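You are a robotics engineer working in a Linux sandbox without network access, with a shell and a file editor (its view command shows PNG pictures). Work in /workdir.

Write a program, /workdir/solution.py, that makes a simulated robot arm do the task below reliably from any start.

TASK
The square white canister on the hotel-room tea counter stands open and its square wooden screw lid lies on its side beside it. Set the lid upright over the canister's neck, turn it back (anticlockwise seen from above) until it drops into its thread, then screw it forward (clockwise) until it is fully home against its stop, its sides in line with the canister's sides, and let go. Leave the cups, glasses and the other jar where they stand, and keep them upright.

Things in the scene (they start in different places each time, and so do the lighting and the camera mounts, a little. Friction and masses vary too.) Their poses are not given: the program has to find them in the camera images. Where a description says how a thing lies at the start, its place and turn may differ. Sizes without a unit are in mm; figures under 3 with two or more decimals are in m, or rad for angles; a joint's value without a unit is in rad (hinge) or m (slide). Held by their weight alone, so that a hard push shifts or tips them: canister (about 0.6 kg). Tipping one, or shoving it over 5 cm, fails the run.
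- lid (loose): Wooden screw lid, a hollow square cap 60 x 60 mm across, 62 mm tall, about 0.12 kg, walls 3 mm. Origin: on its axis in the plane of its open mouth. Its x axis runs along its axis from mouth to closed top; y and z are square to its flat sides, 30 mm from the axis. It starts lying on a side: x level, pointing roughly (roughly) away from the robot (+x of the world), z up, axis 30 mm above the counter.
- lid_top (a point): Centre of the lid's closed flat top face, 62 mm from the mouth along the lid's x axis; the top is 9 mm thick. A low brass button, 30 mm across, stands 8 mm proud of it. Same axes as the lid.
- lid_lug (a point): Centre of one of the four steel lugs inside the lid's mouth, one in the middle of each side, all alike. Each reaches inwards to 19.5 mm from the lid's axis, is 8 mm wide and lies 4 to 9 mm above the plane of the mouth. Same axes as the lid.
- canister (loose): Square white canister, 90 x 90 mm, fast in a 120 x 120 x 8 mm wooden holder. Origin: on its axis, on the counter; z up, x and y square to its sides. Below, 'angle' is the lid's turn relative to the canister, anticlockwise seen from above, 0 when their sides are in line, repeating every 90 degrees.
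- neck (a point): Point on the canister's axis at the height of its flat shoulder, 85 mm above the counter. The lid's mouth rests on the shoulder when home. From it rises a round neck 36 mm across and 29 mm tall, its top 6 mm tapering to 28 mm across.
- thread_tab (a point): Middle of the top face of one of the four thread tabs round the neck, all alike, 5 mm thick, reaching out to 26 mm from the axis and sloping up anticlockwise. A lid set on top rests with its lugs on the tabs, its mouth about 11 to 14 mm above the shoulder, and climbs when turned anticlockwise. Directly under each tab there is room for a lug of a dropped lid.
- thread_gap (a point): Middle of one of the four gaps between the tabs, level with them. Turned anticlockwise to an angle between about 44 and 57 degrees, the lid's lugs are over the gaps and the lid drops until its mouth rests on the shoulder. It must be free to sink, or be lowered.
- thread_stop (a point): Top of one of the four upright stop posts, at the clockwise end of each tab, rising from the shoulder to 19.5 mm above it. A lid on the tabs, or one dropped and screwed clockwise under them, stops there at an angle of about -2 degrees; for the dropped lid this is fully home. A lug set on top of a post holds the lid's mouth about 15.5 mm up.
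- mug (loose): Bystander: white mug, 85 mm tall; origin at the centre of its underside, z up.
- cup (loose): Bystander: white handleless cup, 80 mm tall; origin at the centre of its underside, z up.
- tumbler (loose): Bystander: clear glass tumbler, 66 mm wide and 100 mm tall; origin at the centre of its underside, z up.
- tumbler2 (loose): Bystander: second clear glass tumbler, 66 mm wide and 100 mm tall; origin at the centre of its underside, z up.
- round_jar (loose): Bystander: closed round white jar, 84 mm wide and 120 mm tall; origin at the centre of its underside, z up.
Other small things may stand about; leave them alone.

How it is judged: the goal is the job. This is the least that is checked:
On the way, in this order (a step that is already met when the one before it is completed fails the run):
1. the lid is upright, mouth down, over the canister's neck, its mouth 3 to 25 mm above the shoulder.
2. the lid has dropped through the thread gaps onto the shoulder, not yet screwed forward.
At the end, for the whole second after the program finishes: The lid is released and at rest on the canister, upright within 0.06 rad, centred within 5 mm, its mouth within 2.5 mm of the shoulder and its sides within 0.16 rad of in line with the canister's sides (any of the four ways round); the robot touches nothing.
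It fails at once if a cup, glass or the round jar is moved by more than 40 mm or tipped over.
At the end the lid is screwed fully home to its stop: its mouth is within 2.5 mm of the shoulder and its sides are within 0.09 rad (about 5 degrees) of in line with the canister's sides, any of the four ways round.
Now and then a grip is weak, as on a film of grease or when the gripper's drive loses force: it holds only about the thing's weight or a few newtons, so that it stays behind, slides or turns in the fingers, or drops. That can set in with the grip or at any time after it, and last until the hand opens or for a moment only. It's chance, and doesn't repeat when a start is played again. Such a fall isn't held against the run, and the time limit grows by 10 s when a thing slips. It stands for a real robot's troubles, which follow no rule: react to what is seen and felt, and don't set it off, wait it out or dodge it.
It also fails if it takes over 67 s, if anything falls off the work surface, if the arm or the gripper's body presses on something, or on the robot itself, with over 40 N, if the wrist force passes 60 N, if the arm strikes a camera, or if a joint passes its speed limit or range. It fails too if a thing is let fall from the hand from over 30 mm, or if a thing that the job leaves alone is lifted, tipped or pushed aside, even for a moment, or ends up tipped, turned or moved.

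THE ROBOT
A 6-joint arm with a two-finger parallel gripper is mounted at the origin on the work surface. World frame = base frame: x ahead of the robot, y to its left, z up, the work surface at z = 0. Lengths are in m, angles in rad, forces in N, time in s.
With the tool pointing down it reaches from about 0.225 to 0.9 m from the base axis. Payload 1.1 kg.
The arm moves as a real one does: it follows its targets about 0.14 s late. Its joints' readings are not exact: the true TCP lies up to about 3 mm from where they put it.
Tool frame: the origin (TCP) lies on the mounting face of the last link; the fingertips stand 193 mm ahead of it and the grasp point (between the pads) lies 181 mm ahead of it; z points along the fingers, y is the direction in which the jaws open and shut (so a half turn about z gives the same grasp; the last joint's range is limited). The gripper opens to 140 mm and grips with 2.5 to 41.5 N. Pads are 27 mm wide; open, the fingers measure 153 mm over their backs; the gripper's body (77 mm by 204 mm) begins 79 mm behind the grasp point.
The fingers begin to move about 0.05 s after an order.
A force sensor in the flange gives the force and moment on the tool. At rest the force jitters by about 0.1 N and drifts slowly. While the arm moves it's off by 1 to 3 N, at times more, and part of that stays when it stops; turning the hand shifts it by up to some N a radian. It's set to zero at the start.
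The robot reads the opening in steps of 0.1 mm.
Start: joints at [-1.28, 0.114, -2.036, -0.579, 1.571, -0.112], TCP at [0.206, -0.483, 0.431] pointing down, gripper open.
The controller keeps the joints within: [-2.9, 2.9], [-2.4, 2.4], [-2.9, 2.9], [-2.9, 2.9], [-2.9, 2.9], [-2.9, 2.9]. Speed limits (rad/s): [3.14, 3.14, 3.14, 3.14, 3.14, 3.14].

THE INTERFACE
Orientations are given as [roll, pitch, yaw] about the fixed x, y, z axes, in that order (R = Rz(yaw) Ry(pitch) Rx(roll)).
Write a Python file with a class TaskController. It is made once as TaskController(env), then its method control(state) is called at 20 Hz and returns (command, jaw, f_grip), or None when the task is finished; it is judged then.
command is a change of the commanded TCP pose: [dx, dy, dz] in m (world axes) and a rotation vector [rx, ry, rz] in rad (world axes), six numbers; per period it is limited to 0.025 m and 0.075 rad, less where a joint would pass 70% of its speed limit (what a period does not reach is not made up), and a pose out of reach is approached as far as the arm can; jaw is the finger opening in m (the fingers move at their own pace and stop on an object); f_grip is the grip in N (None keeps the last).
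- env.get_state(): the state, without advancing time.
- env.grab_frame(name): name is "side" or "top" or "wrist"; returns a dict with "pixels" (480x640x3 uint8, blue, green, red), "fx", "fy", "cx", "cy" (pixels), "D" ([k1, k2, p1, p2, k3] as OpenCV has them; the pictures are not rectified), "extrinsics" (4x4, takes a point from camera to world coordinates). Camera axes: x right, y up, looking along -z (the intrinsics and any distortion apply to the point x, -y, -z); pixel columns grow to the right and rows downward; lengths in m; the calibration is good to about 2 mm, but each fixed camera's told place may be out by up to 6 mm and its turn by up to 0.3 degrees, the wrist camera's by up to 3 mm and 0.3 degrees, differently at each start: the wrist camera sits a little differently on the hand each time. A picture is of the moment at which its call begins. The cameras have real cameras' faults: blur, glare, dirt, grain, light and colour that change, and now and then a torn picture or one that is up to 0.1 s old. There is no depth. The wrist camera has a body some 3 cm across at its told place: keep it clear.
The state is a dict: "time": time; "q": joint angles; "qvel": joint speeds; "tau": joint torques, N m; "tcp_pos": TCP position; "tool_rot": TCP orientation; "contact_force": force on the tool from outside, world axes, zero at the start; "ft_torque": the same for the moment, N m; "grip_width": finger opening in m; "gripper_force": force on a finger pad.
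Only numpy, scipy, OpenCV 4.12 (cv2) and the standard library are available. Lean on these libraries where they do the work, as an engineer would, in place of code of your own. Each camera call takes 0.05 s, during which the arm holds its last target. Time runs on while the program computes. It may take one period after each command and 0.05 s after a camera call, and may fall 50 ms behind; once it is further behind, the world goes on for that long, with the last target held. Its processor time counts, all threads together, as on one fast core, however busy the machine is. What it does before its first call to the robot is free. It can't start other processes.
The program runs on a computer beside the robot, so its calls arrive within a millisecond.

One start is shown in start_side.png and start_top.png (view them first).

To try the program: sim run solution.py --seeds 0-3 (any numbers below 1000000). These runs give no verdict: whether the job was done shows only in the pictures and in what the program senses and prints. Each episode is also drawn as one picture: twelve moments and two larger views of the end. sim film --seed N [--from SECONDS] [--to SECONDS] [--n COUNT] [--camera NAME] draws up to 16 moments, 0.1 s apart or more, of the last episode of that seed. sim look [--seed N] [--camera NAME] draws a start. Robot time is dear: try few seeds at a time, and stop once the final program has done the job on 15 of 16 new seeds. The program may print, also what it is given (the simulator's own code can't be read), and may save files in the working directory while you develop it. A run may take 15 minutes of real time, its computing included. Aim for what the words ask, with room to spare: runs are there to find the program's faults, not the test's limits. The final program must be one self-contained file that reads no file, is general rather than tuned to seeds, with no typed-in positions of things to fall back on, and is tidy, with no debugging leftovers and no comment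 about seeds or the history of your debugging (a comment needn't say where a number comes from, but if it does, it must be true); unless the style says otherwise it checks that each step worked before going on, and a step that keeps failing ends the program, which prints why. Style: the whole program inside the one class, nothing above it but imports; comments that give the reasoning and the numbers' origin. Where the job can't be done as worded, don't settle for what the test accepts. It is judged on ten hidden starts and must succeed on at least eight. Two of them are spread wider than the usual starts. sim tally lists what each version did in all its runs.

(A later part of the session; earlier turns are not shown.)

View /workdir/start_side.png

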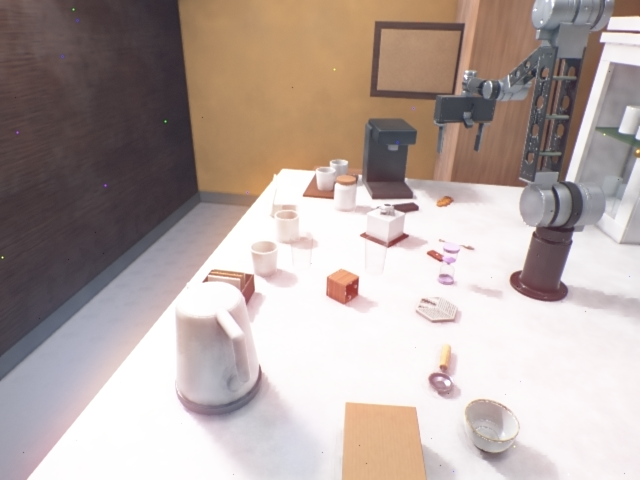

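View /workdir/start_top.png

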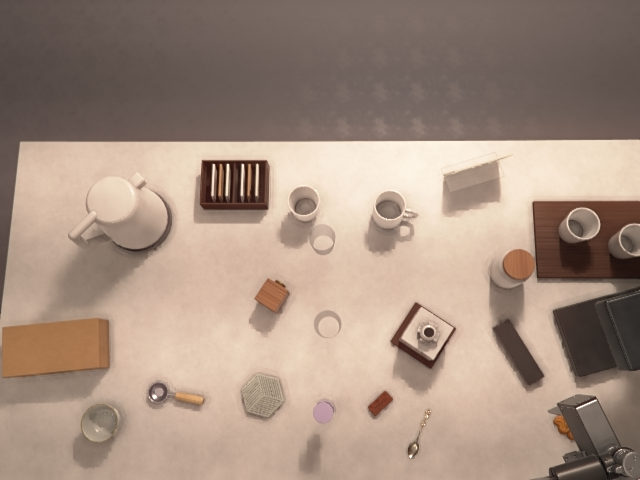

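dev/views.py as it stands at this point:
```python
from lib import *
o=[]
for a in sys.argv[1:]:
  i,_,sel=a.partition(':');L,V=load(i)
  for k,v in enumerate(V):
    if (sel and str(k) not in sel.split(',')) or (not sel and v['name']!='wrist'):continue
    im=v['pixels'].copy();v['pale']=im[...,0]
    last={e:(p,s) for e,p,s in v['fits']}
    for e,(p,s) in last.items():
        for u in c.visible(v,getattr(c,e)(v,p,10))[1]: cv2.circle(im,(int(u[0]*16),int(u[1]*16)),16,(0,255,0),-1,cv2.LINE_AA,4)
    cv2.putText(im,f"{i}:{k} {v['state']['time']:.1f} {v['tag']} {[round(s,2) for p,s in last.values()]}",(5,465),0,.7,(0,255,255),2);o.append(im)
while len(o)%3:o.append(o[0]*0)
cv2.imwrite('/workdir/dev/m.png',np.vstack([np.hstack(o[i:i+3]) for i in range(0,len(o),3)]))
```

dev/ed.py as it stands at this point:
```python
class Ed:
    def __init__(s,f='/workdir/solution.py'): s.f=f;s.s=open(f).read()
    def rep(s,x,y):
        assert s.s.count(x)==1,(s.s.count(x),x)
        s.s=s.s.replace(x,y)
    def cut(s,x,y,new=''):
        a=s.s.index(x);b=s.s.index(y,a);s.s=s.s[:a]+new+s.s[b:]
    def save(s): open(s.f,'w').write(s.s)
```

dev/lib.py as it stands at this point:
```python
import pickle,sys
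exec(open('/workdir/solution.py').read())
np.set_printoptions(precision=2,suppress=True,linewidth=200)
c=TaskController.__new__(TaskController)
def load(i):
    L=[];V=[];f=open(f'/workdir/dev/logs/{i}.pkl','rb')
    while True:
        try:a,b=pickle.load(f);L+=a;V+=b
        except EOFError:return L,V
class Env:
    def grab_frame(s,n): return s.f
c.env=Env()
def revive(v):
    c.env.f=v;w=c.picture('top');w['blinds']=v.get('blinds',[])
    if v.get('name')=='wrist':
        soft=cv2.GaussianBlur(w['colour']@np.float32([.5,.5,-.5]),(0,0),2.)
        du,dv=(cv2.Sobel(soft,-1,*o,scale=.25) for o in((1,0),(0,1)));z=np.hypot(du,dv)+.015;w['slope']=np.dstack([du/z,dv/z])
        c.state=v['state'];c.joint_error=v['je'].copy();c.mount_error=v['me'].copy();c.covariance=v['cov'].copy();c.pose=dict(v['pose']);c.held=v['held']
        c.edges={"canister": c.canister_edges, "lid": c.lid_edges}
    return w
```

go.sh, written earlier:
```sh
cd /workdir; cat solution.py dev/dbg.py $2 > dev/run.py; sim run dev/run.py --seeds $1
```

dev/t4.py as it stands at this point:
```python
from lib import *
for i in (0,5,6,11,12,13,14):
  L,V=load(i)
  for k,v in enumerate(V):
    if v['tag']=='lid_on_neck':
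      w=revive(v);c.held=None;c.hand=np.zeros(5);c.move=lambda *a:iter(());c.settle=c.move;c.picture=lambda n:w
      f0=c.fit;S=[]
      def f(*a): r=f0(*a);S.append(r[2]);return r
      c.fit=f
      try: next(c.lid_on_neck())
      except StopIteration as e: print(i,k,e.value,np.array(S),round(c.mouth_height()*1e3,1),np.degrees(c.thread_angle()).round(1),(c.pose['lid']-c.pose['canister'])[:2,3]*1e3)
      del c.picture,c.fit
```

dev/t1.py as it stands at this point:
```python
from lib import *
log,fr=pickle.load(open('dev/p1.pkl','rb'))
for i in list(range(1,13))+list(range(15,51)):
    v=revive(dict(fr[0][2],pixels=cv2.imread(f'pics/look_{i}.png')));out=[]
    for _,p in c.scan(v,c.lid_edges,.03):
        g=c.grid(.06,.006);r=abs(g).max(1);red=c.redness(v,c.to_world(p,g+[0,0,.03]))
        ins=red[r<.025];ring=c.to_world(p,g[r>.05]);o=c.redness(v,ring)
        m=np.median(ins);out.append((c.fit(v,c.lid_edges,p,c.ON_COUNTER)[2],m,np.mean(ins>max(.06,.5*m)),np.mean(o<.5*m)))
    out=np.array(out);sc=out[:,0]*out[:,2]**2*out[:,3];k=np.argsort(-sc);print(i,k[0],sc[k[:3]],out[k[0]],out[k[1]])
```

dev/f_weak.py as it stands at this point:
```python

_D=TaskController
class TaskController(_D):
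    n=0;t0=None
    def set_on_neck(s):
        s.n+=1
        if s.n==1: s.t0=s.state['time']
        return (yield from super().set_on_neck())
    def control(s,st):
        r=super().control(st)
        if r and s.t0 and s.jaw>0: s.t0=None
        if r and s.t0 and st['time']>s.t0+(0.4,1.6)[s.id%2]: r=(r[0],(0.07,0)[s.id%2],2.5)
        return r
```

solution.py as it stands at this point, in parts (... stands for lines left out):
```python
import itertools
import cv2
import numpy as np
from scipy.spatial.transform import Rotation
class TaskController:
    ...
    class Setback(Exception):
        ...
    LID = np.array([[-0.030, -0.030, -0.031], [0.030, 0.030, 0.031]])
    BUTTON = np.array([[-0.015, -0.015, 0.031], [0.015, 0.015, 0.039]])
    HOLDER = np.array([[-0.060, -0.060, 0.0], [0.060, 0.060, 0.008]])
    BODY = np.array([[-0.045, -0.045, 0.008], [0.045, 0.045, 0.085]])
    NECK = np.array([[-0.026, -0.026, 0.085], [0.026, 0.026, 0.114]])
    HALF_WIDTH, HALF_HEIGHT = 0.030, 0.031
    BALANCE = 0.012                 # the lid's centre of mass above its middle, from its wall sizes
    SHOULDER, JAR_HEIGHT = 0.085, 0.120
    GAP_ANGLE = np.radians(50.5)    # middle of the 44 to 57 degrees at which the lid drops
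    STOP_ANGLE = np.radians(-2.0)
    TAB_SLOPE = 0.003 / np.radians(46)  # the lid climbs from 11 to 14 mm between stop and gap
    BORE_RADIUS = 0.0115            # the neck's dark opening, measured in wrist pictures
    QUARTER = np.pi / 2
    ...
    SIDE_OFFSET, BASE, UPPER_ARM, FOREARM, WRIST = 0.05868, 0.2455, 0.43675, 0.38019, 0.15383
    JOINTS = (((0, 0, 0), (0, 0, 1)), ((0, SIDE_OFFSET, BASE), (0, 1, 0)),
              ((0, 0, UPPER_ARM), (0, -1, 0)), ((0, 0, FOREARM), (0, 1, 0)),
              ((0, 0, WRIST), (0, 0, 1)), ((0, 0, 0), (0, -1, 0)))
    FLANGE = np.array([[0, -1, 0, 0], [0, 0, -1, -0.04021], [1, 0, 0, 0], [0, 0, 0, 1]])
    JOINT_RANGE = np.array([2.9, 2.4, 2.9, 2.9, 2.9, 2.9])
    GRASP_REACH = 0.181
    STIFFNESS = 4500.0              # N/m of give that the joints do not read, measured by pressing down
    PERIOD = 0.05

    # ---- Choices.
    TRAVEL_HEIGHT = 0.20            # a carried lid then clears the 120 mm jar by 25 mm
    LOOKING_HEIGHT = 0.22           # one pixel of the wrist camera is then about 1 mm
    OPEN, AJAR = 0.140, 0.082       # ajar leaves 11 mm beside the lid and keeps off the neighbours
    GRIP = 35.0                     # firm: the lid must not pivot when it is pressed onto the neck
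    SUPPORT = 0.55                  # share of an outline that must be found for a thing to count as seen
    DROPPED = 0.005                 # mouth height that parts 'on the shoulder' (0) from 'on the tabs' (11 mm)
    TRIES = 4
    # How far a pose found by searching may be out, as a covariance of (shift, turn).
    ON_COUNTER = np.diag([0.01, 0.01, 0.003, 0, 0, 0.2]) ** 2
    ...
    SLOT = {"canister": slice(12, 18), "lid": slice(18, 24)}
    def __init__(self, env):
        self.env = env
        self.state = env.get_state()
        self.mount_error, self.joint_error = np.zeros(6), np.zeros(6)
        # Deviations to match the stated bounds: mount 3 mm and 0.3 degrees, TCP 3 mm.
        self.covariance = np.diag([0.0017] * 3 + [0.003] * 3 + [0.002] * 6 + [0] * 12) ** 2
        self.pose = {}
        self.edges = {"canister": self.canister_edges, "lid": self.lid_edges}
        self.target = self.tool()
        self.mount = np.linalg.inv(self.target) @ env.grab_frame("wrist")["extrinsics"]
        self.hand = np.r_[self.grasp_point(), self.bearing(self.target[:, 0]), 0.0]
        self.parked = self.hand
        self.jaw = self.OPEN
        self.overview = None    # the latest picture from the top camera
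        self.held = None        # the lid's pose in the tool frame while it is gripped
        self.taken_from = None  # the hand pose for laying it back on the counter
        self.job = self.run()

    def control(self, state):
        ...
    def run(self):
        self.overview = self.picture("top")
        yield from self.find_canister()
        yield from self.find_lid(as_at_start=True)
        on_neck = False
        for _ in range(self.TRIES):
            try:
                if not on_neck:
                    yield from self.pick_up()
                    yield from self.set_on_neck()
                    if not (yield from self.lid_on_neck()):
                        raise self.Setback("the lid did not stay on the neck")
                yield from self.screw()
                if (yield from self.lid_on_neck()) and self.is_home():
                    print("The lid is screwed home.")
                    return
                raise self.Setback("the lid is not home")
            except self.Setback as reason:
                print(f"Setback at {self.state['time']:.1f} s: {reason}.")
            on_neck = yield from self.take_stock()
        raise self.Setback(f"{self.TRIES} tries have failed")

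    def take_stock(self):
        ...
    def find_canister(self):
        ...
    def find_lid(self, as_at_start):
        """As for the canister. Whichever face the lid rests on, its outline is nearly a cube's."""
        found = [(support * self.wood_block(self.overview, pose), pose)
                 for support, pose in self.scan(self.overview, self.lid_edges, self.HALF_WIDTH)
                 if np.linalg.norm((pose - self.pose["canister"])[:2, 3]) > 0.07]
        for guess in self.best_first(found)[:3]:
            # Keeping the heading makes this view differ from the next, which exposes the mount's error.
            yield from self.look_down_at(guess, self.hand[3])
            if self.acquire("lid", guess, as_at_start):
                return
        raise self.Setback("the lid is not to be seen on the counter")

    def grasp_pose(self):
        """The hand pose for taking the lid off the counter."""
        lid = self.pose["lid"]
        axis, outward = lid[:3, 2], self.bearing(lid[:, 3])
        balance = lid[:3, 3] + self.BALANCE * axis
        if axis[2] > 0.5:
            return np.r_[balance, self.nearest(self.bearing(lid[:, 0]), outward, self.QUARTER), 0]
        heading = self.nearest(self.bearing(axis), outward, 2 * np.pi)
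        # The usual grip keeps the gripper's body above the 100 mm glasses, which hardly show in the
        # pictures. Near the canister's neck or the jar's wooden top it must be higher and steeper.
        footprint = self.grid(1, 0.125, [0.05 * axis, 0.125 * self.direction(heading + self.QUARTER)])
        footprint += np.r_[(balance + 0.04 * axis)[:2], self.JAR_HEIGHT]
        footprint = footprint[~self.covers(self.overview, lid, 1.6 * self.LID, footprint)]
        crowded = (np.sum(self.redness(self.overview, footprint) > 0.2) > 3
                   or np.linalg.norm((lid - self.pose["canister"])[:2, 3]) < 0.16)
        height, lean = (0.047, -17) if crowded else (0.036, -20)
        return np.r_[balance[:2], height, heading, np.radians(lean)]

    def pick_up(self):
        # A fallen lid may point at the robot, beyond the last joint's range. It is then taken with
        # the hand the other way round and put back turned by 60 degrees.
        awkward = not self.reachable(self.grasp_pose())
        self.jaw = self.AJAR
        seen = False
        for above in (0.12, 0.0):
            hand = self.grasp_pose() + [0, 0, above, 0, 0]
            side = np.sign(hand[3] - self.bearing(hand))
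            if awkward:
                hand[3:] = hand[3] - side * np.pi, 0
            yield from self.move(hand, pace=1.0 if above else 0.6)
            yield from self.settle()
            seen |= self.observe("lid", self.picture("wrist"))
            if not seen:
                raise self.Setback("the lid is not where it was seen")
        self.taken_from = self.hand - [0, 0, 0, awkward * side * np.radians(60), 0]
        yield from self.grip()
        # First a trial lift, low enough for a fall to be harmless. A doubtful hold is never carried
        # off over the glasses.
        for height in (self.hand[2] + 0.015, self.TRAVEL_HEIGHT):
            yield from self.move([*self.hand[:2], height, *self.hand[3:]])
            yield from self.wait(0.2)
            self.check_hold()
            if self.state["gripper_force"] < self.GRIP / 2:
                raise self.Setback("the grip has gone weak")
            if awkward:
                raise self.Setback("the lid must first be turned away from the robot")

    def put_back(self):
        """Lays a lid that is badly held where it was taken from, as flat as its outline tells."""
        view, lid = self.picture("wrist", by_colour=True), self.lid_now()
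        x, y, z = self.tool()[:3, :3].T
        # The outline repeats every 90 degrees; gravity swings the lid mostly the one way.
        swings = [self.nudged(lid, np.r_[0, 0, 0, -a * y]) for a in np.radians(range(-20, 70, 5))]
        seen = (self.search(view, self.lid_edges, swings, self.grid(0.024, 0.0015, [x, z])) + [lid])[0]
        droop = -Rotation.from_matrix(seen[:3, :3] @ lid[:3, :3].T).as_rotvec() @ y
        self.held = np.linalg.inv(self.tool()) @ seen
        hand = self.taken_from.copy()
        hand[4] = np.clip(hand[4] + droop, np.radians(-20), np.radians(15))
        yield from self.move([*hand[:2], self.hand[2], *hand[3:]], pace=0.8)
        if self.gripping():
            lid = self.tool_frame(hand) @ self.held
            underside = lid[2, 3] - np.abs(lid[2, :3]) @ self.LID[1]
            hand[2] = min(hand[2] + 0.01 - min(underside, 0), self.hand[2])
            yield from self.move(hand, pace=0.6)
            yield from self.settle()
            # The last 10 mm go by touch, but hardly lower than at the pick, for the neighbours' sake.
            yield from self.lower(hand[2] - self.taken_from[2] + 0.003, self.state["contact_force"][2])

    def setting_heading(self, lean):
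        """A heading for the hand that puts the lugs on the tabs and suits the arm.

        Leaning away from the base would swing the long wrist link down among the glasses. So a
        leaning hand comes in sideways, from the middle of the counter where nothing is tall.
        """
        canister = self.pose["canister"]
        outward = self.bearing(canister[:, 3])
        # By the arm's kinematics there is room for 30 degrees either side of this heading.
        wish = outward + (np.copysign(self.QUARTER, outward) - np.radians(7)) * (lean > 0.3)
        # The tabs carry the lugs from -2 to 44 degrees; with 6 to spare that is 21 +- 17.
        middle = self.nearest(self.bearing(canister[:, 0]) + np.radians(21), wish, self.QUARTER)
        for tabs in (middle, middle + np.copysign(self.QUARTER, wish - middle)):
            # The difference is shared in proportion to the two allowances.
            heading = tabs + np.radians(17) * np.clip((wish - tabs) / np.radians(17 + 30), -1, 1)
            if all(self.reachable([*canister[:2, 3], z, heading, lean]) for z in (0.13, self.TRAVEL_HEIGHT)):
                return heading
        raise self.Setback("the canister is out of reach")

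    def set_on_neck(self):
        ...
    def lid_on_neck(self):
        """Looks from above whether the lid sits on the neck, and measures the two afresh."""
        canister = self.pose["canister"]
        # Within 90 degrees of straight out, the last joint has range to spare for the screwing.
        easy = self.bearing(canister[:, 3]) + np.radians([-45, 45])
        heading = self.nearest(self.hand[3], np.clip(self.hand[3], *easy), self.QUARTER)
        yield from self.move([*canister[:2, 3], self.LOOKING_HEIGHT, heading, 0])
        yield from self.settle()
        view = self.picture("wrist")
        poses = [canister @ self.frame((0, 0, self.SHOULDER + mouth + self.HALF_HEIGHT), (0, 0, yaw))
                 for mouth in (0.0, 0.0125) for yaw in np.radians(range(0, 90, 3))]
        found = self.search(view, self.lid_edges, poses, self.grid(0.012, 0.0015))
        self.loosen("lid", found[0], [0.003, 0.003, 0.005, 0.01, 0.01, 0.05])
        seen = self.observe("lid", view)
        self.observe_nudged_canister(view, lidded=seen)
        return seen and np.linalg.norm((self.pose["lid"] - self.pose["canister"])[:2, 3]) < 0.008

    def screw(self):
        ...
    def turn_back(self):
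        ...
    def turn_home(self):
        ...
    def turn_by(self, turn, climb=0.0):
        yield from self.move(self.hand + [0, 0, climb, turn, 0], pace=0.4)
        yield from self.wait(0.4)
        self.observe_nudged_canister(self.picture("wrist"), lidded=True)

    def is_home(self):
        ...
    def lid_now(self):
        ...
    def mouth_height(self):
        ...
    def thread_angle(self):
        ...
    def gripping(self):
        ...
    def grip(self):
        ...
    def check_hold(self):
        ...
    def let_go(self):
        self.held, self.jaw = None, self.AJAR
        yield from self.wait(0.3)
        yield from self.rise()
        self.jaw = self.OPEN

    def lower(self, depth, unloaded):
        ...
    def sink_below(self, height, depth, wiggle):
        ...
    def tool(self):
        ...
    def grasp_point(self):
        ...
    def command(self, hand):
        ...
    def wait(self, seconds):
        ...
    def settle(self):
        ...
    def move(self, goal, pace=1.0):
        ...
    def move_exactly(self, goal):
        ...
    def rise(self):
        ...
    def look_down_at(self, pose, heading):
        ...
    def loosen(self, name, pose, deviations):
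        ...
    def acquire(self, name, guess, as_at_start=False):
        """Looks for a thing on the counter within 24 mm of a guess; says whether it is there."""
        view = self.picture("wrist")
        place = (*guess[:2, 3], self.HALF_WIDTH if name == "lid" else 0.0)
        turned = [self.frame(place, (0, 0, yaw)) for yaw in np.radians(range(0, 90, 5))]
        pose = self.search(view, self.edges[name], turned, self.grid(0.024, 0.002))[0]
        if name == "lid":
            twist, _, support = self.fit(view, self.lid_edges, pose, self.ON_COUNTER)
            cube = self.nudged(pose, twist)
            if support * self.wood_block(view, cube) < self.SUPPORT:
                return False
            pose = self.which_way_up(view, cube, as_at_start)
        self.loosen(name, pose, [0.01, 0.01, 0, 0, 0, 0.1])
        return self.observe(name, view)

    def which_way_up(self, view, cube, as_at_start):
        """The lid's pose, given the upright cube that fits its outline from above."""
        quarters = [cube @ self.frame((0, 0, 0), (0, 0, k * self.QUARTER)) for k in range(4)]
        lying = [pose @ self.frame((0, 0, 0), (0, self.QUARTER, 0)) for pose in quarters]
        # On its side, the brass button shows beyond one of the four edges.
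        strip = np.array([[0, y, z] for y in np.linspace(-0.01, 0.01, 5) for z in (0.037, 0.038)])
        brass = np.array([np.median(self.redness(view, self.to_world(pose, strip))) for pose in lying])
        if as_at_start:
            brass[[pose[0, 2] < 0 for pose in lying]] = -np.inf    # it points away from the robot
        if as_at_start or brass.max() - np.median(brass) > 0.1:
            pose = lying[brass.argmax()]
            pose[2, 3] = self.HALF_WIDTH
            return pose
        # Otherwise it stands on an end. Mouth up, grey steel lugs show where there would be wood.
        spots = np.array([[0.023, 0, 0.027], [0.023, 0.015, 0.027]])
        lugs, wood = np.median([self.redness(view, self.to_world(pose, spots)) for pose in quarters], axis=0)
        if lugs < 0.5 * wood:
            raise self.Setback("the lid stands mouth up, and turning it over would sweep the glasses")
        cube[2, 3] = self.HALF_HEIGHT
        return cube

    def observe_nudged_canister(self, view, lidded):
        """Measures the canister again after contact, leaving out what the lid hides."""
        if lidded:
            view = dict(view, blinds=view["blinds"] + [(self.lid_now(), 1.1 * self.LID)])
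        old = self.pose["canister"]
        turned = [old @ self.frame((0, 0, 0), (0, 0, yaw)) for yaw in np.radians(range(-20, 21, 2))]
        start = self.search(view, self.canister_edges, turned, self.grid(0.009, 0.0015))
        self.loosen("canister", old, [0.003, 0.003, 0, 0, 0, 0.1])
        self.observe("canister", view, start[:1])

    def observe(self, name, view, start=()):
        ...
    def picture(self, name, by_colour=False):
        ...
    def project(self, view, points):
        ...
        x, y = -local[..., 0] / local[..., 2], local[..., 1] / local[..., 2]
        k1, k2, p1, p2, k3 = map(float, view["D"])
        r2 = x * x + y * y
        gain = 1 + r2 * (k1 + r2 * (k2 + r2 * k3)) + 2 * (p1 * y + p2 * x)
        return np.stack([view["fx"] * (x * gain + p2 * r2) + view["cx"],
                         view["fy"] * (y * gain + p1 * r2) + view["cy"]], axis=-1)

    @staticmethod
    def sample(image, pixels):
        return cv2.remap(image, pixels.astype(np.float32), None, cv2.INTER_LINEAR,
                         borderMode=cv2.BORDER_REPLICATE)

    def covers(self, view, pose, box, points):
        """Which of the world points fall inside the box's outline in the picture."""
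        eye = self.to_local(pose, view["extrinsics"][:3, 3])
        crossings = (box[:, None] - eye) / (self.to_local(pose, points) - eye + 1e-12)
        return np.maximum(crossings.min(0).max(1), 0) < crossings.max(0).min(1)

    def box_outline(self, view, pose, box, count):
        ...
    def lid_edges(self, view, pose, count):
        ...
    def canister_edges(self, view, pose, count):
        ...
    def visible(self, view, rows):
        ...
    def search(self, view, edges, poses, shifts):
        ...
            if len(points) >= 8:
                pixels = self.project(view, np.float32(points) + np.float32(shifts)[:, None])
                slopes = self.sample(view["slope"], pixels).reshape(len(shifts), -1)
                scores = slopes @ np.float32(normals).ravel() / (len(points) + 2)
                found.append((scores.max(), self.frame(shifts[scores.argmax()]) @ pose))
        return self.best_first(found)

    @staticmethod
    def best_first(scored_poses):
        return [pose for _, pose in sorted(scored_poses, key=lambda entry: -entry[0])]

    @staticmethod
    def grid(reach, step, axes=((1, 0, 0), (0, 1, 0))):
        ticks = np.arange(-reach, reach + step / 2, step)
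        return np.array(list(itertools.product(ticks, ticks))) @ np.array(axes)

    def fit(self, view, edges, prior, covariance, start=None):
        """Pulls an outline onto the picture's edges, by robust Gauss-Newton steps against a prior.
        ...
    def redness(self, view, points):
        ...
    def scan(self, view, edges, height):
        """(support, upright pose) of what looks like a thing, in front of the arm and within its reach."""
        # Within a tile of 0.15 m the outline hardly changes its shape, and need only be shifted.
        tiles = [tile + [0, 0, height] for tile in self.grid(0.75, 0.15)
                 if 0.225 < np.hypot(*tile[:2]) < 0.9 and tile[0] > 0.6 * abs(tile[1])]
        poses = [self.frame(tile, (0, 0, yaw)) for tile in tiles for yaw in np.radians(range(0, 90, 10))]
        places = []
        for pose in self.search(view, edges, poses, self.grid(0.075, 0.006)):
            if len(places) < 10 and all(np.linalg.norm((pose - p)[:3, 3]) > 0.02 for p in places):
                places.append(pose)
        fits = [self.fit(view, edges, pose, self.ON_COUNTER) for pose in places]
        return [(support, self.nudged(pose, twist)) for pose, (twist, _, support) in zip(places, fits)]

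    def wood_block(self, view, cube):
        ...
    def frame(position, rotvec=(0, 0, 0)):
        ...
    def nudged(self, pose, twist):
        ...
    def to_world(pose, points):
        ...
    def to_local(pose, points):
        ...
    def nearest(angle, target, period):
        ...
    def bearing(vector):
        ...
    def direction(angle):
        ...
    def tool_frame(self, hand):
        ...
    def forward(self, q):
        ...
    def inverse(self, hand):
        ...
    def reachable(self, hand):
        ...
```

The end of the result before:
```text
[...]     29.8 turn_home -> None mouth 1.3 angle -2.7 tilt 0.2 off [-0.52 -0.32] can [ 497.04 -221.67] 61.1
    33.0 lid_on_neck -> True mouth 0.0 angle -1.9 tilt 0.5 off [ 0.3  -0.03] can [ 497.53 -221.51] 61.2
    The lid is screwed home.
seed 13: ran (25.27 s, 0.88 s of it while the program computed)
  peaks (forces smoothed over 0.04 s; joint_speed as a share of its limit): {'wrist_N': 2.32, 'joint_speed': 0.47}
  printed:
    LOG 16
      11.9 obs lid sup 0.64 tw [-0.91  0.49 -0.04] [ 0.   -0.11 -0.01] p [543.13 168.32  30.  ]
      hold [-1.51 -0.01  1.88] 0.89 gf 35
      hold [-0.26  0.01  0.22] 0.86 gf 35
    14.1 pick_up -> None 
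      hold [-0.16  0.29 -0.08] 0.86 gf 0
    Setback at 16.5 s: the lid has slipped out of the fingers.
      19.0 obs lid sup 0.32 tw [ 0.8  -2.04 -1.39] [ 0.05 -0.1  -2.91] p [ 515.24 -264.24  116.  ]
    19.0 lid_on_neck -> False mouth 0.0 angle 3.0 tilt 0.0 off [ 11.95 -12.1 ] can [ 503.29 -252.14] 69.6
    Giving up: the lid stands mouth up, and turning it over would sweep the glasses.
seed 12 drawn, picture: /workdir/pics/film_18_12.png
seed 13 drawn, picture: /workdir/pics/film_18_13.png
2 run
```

```bash
cd /workdir; python3 dev/views.py 16:8,9,10
```

View /workdir/dev/m.png

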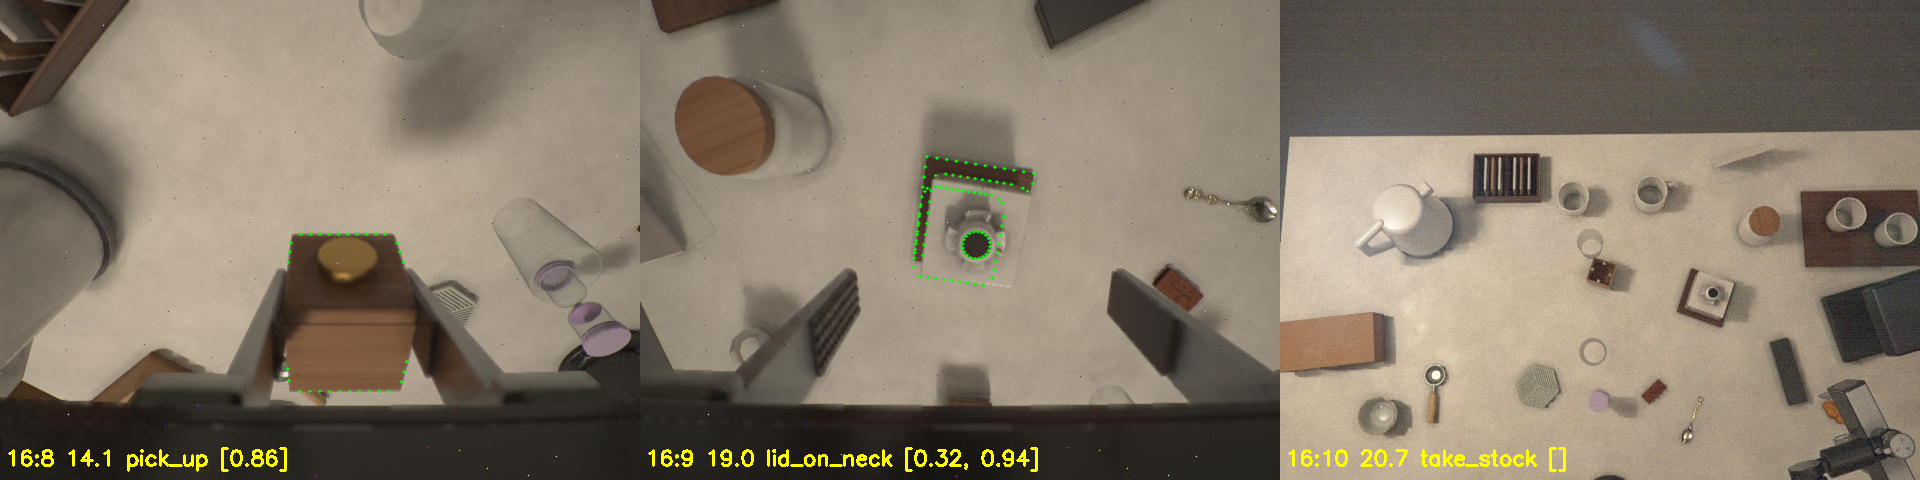

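```bash
cd /workdir; cat > dev/edit5.py <<'E'
from ed import Ed
e=Ed()
e.cut('''        view = self.picture("wrist")
        poses = [canister @''',"    def screw",'''        view = self.picture("wrist")
        # The canister first: with the axis known, a lid that sits high cannot pass for a shifted one.
        self.observe_nudged_canister(view)
        poses = [self.pose["canister"] @ self.frame((0, 0, self.SHOULDER + self.HALF_HEIGHT + mouth), (0, 0, yaw))
                 for mouth in (0.0, 0.0125, 0.02) for yaw in np.radians(range(0, 90, 3))]
        found = self.search(view, self.lid_edges, poses, self.grid(0.002, 0.001))
        self.loosen("lid", found[0], [0.002, 0.002, 0.003, 0.01, 0.01, 0.05])
        return self.observe("lid", view, found[:1])

''')
e.rep(', lidded=True)',')')
e.rep('view, lidded):','view):')
e.rep('''        if lidded:
            view = dict(view, blinds=view["blinds"] + [(self.lid_now(), 1.1 * self.LID)])''','''        view = dict(view, blinds=view["blinds"] + [(self.lid_now(), 1.15 * self.LID)])''')
e.rep("        self.held, self.jaw = None, self.AJAR\n",'''        self.pose["lid"] = self.lid_now()\n        self.held, self.jaw = None, self.AJAR\n''')
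e.cut("        if lugs < 0.5 * wood:","    def observe_nudged",'''        # Either pair of sides would do for the jaws: y is given to the pair with less standing beside it.
        beside = np.vstack([self.grid(0.016, 0.002) + [0, y, 0] for y in (-0.054, 0.054)])
        pose = min(quarters[:2], key=lambda option: np.sum(
            self.sample(view["slope"], self.project(view, self.to_world(option, beside))[None]) ** 2))
        if lugs < 0.5 * wood:
            pose[2, 3] = self.BUTTON[1, 2]
            return pose @ self.frame((0, 0, 0), (np.pi, 0, 0))
        pose[2, 3] = self.HALF_HEIGHT
        return pose

''')
e.cut("        if axis[2] > 0.5:","        heading = self.nearest(self.bearing(axis)",'''        if abs(axis[2]) > 0.5:
            heading = self.nearest(self.bearing(lid[:, 0]), outward, np.pi)
            if axis[2] > 0:
                return np.r_[balance, heading, 0]
            # Mouth up: the most lean that keeps the gripper's body above 100 mm (see turn_over).
            return np.r_[lid[:3, 3] + 0.01 * self.direction(heading) + [0, 0, 0.016], heading, np.radians(-41)]
''')
e.cut("    def pick_up","        # First a trial lift",'''    def pick_up(self):
        # A fallen lid may point at the robot, beyond the last joint's range. It is then taken with
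        # the hand the other way round and put back turned by 60 degrees.
        awkward = not self.reachable(self.grasp_pose())
        self.jaw = self.AJAR
        seen = False
        for above in (0.12, 0.0):
            hand = self.grasp_pose() + [0, 0, above, 0, 0]
            side = np.sign(hand[3] - self.bearing(hand))
            if awkward:
                hand[3:] = hand[3] - side * np.pi, 0
            yield from self.move(hand, pace=1.0 if above else 0.6)
            yield from self.settle()
            seen |= self.observe("lid", self.picture("wrist"))
            if not seen:
                raise self.Setback("the lid is not where it was seen")
        self.taken_from = self.hand - [0, 0, 0, awkward * side * np.radians(60), 0]
        yield from self.grip()
''')
e.rep("    def put_back(self):",'''    def turn_over(self, clearing):
        """Lays a lid that is held mouth up on its side, at the hand pose where it lay at the start.

        A full quarter turn would sweep the gripper's body down among the glasses. But the lid
        overbalances at 56 degrees, so it is stood on its edge at 70 and left to tip the rest.
        """
        hand = np.r_[clearing[:2], self.hand[2], clearing[3], self.hand[4] + np.radians(70)]
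        yield from self.set_down(hand, floor=0.048)
        yield from self.let_go()

    def put_back(self):''')
e.cut("        hand = self.taken_from.copy()","    def setting_heading",'''        x, y, height, heading, lean = self.taken_from
        lean = np.clip(lean + droop, lean, np.radians(15))
        yield from self.set_down(np.array([x, y, self.hand[2], heading, lean]), floor=height - 0.003)

    def set_down(self, hand, floor):
        """Carries the lid to a hand pose and lowers it to the counter, the last 10 mm by touch."""
        yield from self.move(hand, pace=0.8)
        if self.gripping():
            lid = self.tool_frame(hand) @ self.held
            underside = lid[2, 3] - np.abs(lid[2, :3]) @ self.LID[1]
            height = np.clip(hand[2] - underside + 0.01, floor, hand[2])
            yield from self.move([*hand[:2], height, *hand[3:]], pace=0.6)
            yield from self.settle()
            yield from self.lower(height - floor, self.state["contact_force"][2])

''')
e.rep('''        x, y, z = self.tool()[:3, :3].T
        # The outline''','''        across, hinge, along = self.tool()[:3, :3].T
        # The outline''')
e.rep("-a * y]","-a * hinge]");e.rep("[x, z])) +","[across, along])) +");e.rep("as_rotvec() @ y\n","as_rotvec() @ hinge\n")
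e.rep('''                    yield from self.pick_up()
''','''                    yield from self.pick_up()
                    if self.pose["lid"][2, 2] < -0.5:
                        yield from self.turn_over(clearing)
                        raise self.Setback("the lid stood mouth up and had to be laid on its side")
''')
e.rep("        on_neck = False\n","        clearing, on_neck = self.grasp_pose(), False\n")
e.rep("TRIES = 4","TRIES = 5")
e.rep("len(places) < 10","len(places) < 16")
e.rep('''        for guess in self.best_first(found)[:3]:
''','''        if as_at_start:
            self.lookalikes = [pose for _, pose in found]
        else:
            # What already looked like the lid before it fell is most likely something else.
            found = [(score / (1 + self.among(pose, self.lookalikes)), pose) for score, pose in found]
        for guess in self.best_first(found)[:3]:
''')
e.rep("all(np.linalg.norm((pose - p)[:3, 3]) > 0.02 for p in places)","not self.among(pose, places)")
e.rep("    @staticmethod\n    def grid(",'''    @staticmethod
    def among(pose, others):
        return any(np.linalg.norm((pose - other)[:3, 3]) < 0.02 for other in others)

    @staticmethod
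    def grid(''')
e.rep("        self.held = None        #","        self.lookalikes = []    # what resembled the lid in the first such picture\n        self.held = None        #")
e.save()
E
python3 dev/edit5.py; sed -i "s/c.held=None;c.hand/c.pose['lid']=[p for e,p,_ in v['fits'] if e=='lid_edges'][-1];c.held=None;c.hand/" dev/t4.py; python3 dev/t4.py; sed -i 's/np.mean(o<.5\*m)))/np.mean(o<.5*m),*p[:2,3]))/' dev/t1.py; python3 dev/t1.py | grep -E '^(4|9|33|43|17) '
cat > dev/t5.py <<'E'
from lib import *
for i,ks in ((1,[3]),(16,[3,11,12]),(14,[3]),(11,[3]),(12,[3]),(2,[3])):
  L,V=load(i)
  for k in ks:
    if k<len(V):
      v=V[k];w=revive(v);_,p,s=v['fits'][0];r=c.which_way_up(w,p.copy(),False);print(i,k,round(s,2),round(c.wood_block(w,p),2),r[:3,2],r[:3,1],p[:2,3])
E
python3 dev/t5.py; python3 dev/views.py 16:11,12
```

View /workdir/dev/m.png

```text
0 9 True [0.99 0.85] 12.3 12.1 [ 0.04 -1.04]
0 10 True [0.99 0.86] -0.5 -1.8 [ 0.38 -0.68]
5 9 True [0.96 0.76] 12.0 7.5 [ 0.08 -1.12]
5 12 True [0.98 0.75] -0.6 -1.9 [ 0.61 -0.48]
6 14 True [0.83 0.84] 12.9 30.6 [-0.44 -0.76]
6 17 True [0.97 0.7 ] 0.0 -1.9 [0.8  0.99]
11 9 True [0.99 0.77] 12.9 7.2 [-0.05  0.06]
11 12 True [0.99 0.82] 0.3 -1.7 [ 0.38 -0.07]
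12 9 True [0.82 0.87] 12.8 29.8 [-0.6  -0.54]
12 12 True [0.98 0.83] 0.1 -1.9 [-0.18 -0.25]
13 14 True [0.82 1.  ] 13.1 24.9 [-0.02  0.88]
13 17 True [0.99 0.99] -0.4 -1.1 [ 0.05 -0.02]
14 9 True [0.91 0.98] 13.0 35.8 [0.1  1.07]
14 12 True [0.96 1.  ] 0.0 -2.0 [0.35 0.21]
4 0 [0.72 0.72 0.5 ] [ 0.72  0.42  1.    1.    0.54 -0.21] [ 0.72  0.41  1.    1.    0.54 -0.21]
9 0 [0.69 0.63 0.53] [0.7  0.34 1.   0.98 0.59 0.16] [ 0.78  0.12  0.98  0.86  0.38 -0.37]
17 1 [0.65 0.53 0.27] [ 0.65  0.37  1.    1.    0.42 -0.18] [ 0.54  0.29  0.99  1.    0.67 -0.42]
33 0 [0.46 0.39 0.36] [0.46 0.4  1.   1.   0.45 0.29] [ 0.56  0.36  1.    0.7   0.62 -0.51]
43 0 [0.64 0.59 0.33] [ 0.64  0.12  1.    1.    0.53 -0.23] [ 0.61  0.23  0.99  1.    0.59 -0.45]
1 3 0.68 0.29 [-0.  0.  1.] [-0.  1. -0.] [0.8  0.31]
16 3 0.26 0.78 [-0.96 -0.28  0.  ] [ 0.28 -0.96  0.  ] [ 0.68 -0.38]
16 11 1.0 0.9 [ 0.  0. -1.] [ 0.95 -0.32  0.  ] [0.56 0.01]
14 3 0.84 1.0 [ 0.96 -0.29 -0.  ] [0.29 0.96 0.  ] [ 0.38 -0.27]
11 3 0.88 1.0 [ 0.96 -0.28  0.  ] [ 0.28  0.96 -0.  ] [ 0.55 -0.28]
12 3 0.72 1.0 [0.99 0.14 0.  ] [-0.14  0.99  0.  ] [0.6  0.15]
2 3 0.75 1.0 [ 0.58 -0.82  0.  ] [ 0.82  0.58 -0.  ] [ 0.54 -0.27]
```

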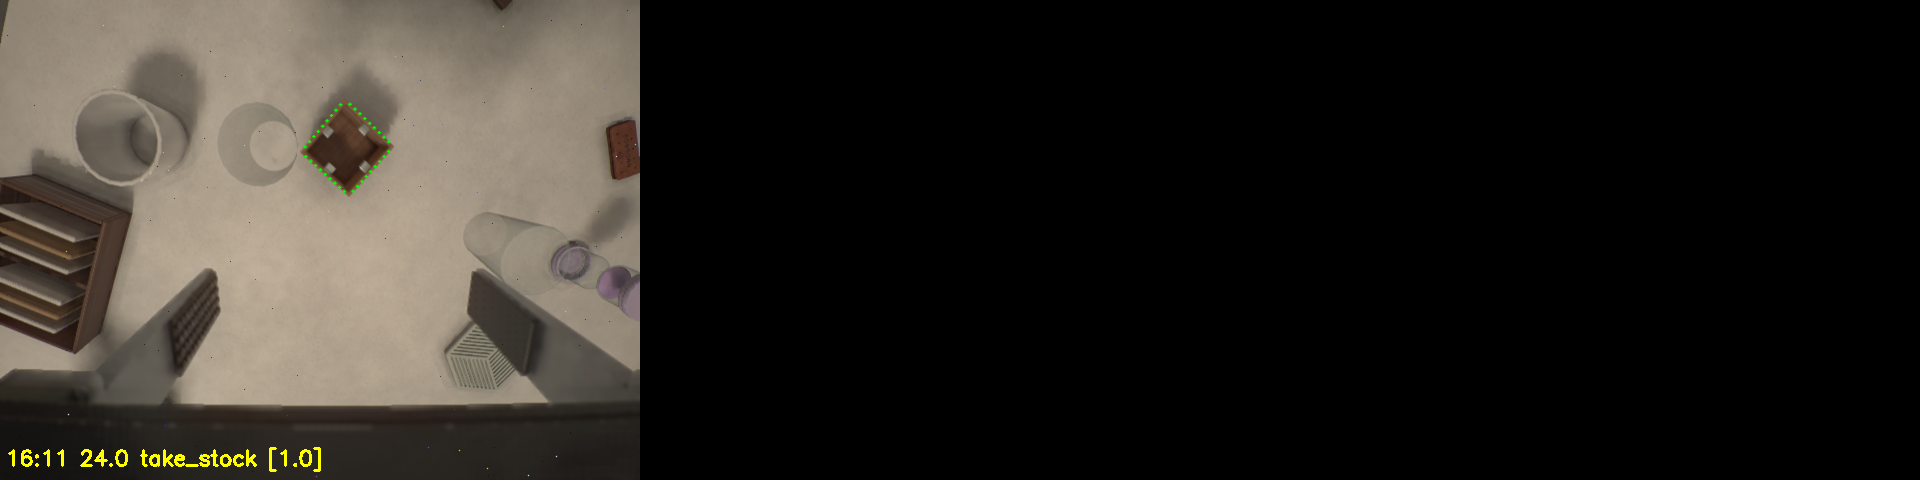

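```bash
cd /workdir; cat > dev/t6.py <<'E'
from lib import *
log,fr=pickle.load(open('dev/p1.pkl','rb'))
F=[dict(fr[0][2],pixels=cv2.imread(f'pics/look_{i}.png')) for i in list(range(1,13))+list(range(15,51))]+[load(i)[1][0] for i in(5,11,12,14,15,16)]
R=[]
for f in F:
  r=[]
  for bc in(False,True):
    c.env.f=f;v=c.picture('top',bc);o=sorted([(s*c.wood_block(v,p),*p[:2,3]) for s,p in c.scan(v,c.lid_edges,.03)])[::-1]
    t=[x for x in o if .33<x[1]<.68 and abs(x[2])<.355][0];r+=[t[0],t[0]-max(x[0] for x in o if np.hypot(x[1]-t[1],x[2]-t[2])>.03)]
  R.append(r)
print(np.percentile(R,[0,5,10,25,50],axis=0))
E
python3 dev/t6.py
python3 - <<'E'
import sys;sys.path.insert(0,'dev')
from ed import Ed
e=Ed()
e.rep("LOOKING_HEIGHT = 0.22           # one pixel of the wrist camera is then about 1 mm","LOOKING_HEIGHT = 0.24           # the fingertips clear the kettle, and a pixel is about 1 mm")
e.rep("            if support * self.wood_block(view, cube) < self.SUPPORT:","            # The button, not yet placed, may spoil an eighth of the outline.\n            if support * self.wood_block(view, cube) < self.SUPPORT - 0.125:")
e.save()
E
sed -i 's/(0.4,1.6)\[s.id%2\]/(0.4,1.0,0.05)[s.id%3]/; s/(0.07,0)\[s.id%2\],2.5/0.07,35/' dev/f_weak.py; bash dev/go.sh 13-15 dev/f_weak.py
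```

```text
[[ 0.08 -0.34  0.08 -0.35]
 [ 0.5   0.05  0.56  0.07]
 [ 0.64  0.11  0.65  0.15]
 [ 0.69  0.21  0.69  0.22]
 [ 0.85  0.34  0.86  0.33]]
seed 13: stopped at 67.00 s: out of time (67.0 s, 1.01 s of it while the program computed)
  peaks (forces smoothed over 0.04 s; joint_speed as a share of its limit): {'wrist_N': 8.31, 'joint_speed': 0.47}
  printed:
    LOG 17
      hold [-1.52  0.05  1.81] 0.89 gf 35
      hold [-0.47  0.04  0.28] 0.86 gf 35
    14.4 pick_up -> None 
      hold [-0.17  0.5  -0.15] 0.86 gf 0
    Setback at 16.8 s: the lid has slipped out of the fingers.
      19.3 obs lid sup 0.21 tw [0.69 0.81 0.44] [ 0.   -0.12 -1.4 ] p [ 501.57 -249.94  116.  ]
    19.3 lid_on_neck -> False mouth 0.0 angle 3.0 tilt 0.0 off [-2.  2.] can [ 503.57 -251.94] 69.5
    24.5 take_stock -> False 
      28.6 obs lid sup 0.16 tw [-1.36  0.47 -0.8 ] [-0.04 -0.1   0.06] p [590.84  87.67  39.  ]
    Setback at 28.9 s: the fingers did not close on the lid's flat sides.
    31.6 take_stock -> False 
      hold [-1.19  0.26  1.16] 0.66 gf 35
      hold [-0.72 -0.01 -0.12] 0.82 gf 35
    37.6 pick_up -> None 
    42.2 lower -> None mouth -74.9 angle -16.3 tilt 110.1 off [ 59.78 405.85] can [ 503.61 -251.7 ] 69.6
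    Setback at 43.4 s: the lid stood mouth up and had to be laid on its side.
    45.0 take_stock -> False 
      hold [-0.99  0.08  1.16] 0.76 gf 35
      hold [-0.35 -0.05  0.09] 0.92 gf 35
    49.8 pick_up -> None 
      hold [ 1.52 -0.43 -1.44] 0.56 gf 35
      hold [ 0.39 -0.05  0.17] 0.69 gf 35
    55.6 lower -> None mouth 14.2 angle 8.6 tilt 0.0 off [0.16 0.03] can [ 503.71 -251.42] 69.5
    58.5 lid_on_neck -> True mouth 12.5 angle 7.9 tilt 0.2 off [0.18 0.08] can [ 503.74 -251.8 ] 69.5
    64.9 lower -> None mouth 0.8 angle 50.5 tilt 0.2 off [-0.36  1.16] can [ 503.33 -252.26] 69.5
seed 14: ran (58.18 s, 1.08 s of it while the program computed)
  peaks (forces smoothed over 0.04 s; joint_speed as a share of its limit): {'wrist_N': 5.34, 'joint_speed': 0.59}
  printed:
    LOG 18
      hold [-1.12  0.68  1.37] 0.74 gf 35
      hold [-0.    0.41 -0.24] 0.97 gf 35
    13.4 pick_up -> None 
      hold [ 0.26 -0.39  0.06] 0.97 gf 0
    Setback at 16.8 s: the lid has slipped out of the fingers.
      20.1 obs lid sup 0.20 tw [0.78 0.88 2.46] [-0.13 -0.07 -3.33] p [559.18 -85.85 136.  ]
    20.1 lid_on_neck -> False mouth 20.0 angle 6.0 tilt 0.0 off [2. 2.] can [557.18 -87.85] 30.9
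    26.0 take_stock -> False 
      30.4 obs lid sup 0.60 tw [ 0.18  0.4  -0.06] [-0.05  0.05 -0.06] p [699.02 180.25  30.  ]
      31.8 obs lid sup 0.56 tw [ 0.25 -0.38  0.15] [ 0.09 -0.   -0.23] p [699.16 180.04  30.  ]
      hold [-0.4   0.21  0.44] 0.72 gf 35
      hold [-0.1  -0.01  2.77] 0.53 gf 35
    34.1 pick_up -> None 
      hold [ 0.92  0.34 -0.97] 0.84 gf 35
      hold [0.62 0.4  0.05] 0.82 gf 35
    43.1 lower -> None mouth 13.2 angle 29.0 tilt 0.1 off [-0.32 -0.16] can [557.38 -87.86] 31.0
    46.5 lid_on_neck -> True mouth 12.6 angle 29.0 tilt 0.3 off [ 0.05 -0.41] can [557.46 -87.92] 31.0
    52.0 lower -> None mouth -0.3 angle 50.6 tilt 0.4 off [-0.41  0.34] can [557.39 -87.99] 30.9
    55.0 turn_home -> None mouth 0.4 angle -2.8 tilt 0.3 off [ 0.28 -0.32] can [556.79 -88.04] 29.7
    56.8 lid_on_neck -> True mouth -0.6 angle -2.1 tilt 0.1 off [-0.33 -0.33] can [557.43 -88.03] 29.8
    The lid is screwed home.
seed 15: ran (54.08 s, 1.12 s of it while the program computed)
  peaks (forces smoothed over 0.04 s; joint_speed as a share of its limit): {'wrist_N': 33.85, 'joint_speed': 0.58}
  printed:
    LOG 19
      hold [-0.15  0.25 -0.04] 0.83 gf 35
      hold [ 0.39  0.17 -0.97] 0.95 gf 35
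    13.5 pick_up -> None 
      hold [ 0.65  0.68 -0.49] 0.95 gf 0
    Setback at 16.2 s: the lid has slipped out of the fingers.
      18.7 obs lid sup 0.10 tw [-0.26 -0.38  0.3 ] [ 0.01 -0.16  0.94] p [546.63 199.2  116.  ]
    18.7 lid_on_neck -> False mouth 0.0 angle 21.0 tilt 0.0 off [-2.  0.] can [548.63 199.2 ] 50.8
    25.6 take_stock -> False 
      hold [-0.16  0.1  -0.16] 0.71 gf 35
      hold [ 0.35  0.2  -1.02] 0.81 gf 35
    31.6 pick_up -> None 
      hold [ 0.48 -0.04 -0.85] 0.84 gf 35
      hold [ 0.26  0.06 -0.1 ] 0.87 gf 35
    40.0 lower -> None mouth 14.2 angle 32.3 tilt 0.0 off [-0.19 -0.07] can [548.67 199.32] 50.7
    42.9 lid_on_neck -> True mouth 13.3 angle 32.5 tilt 0.3 off [ 0.44 -0.31] can [548.34 199.86] 50.8
    47.9 lower -> None mouth 4.6 angle 50.3 tilt 0.2 off [-1.53 -1.17] can [549.02 200.15] 50.9
    50.9 turn_home -> None mouth 5.5 angle -2.4 tilt 0.2 off [-0.11  0.07] can [548.02 199.08] 49.2
    52.7 lid_on_neck -> True mouth 0.1 angle -2.2 tilt 0.3 off [0.47 0.38] can [548.   199.18] 49.3
    The lid is screwed home.
seed 13 drawn, picture: /workdir/pics/film_21_13.png
seed 14 drawn, picture: /workdir/pics/film_21_14.png
seed 15 drawn, picture: /workdir/pics/film_21_15.png
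3 run
```

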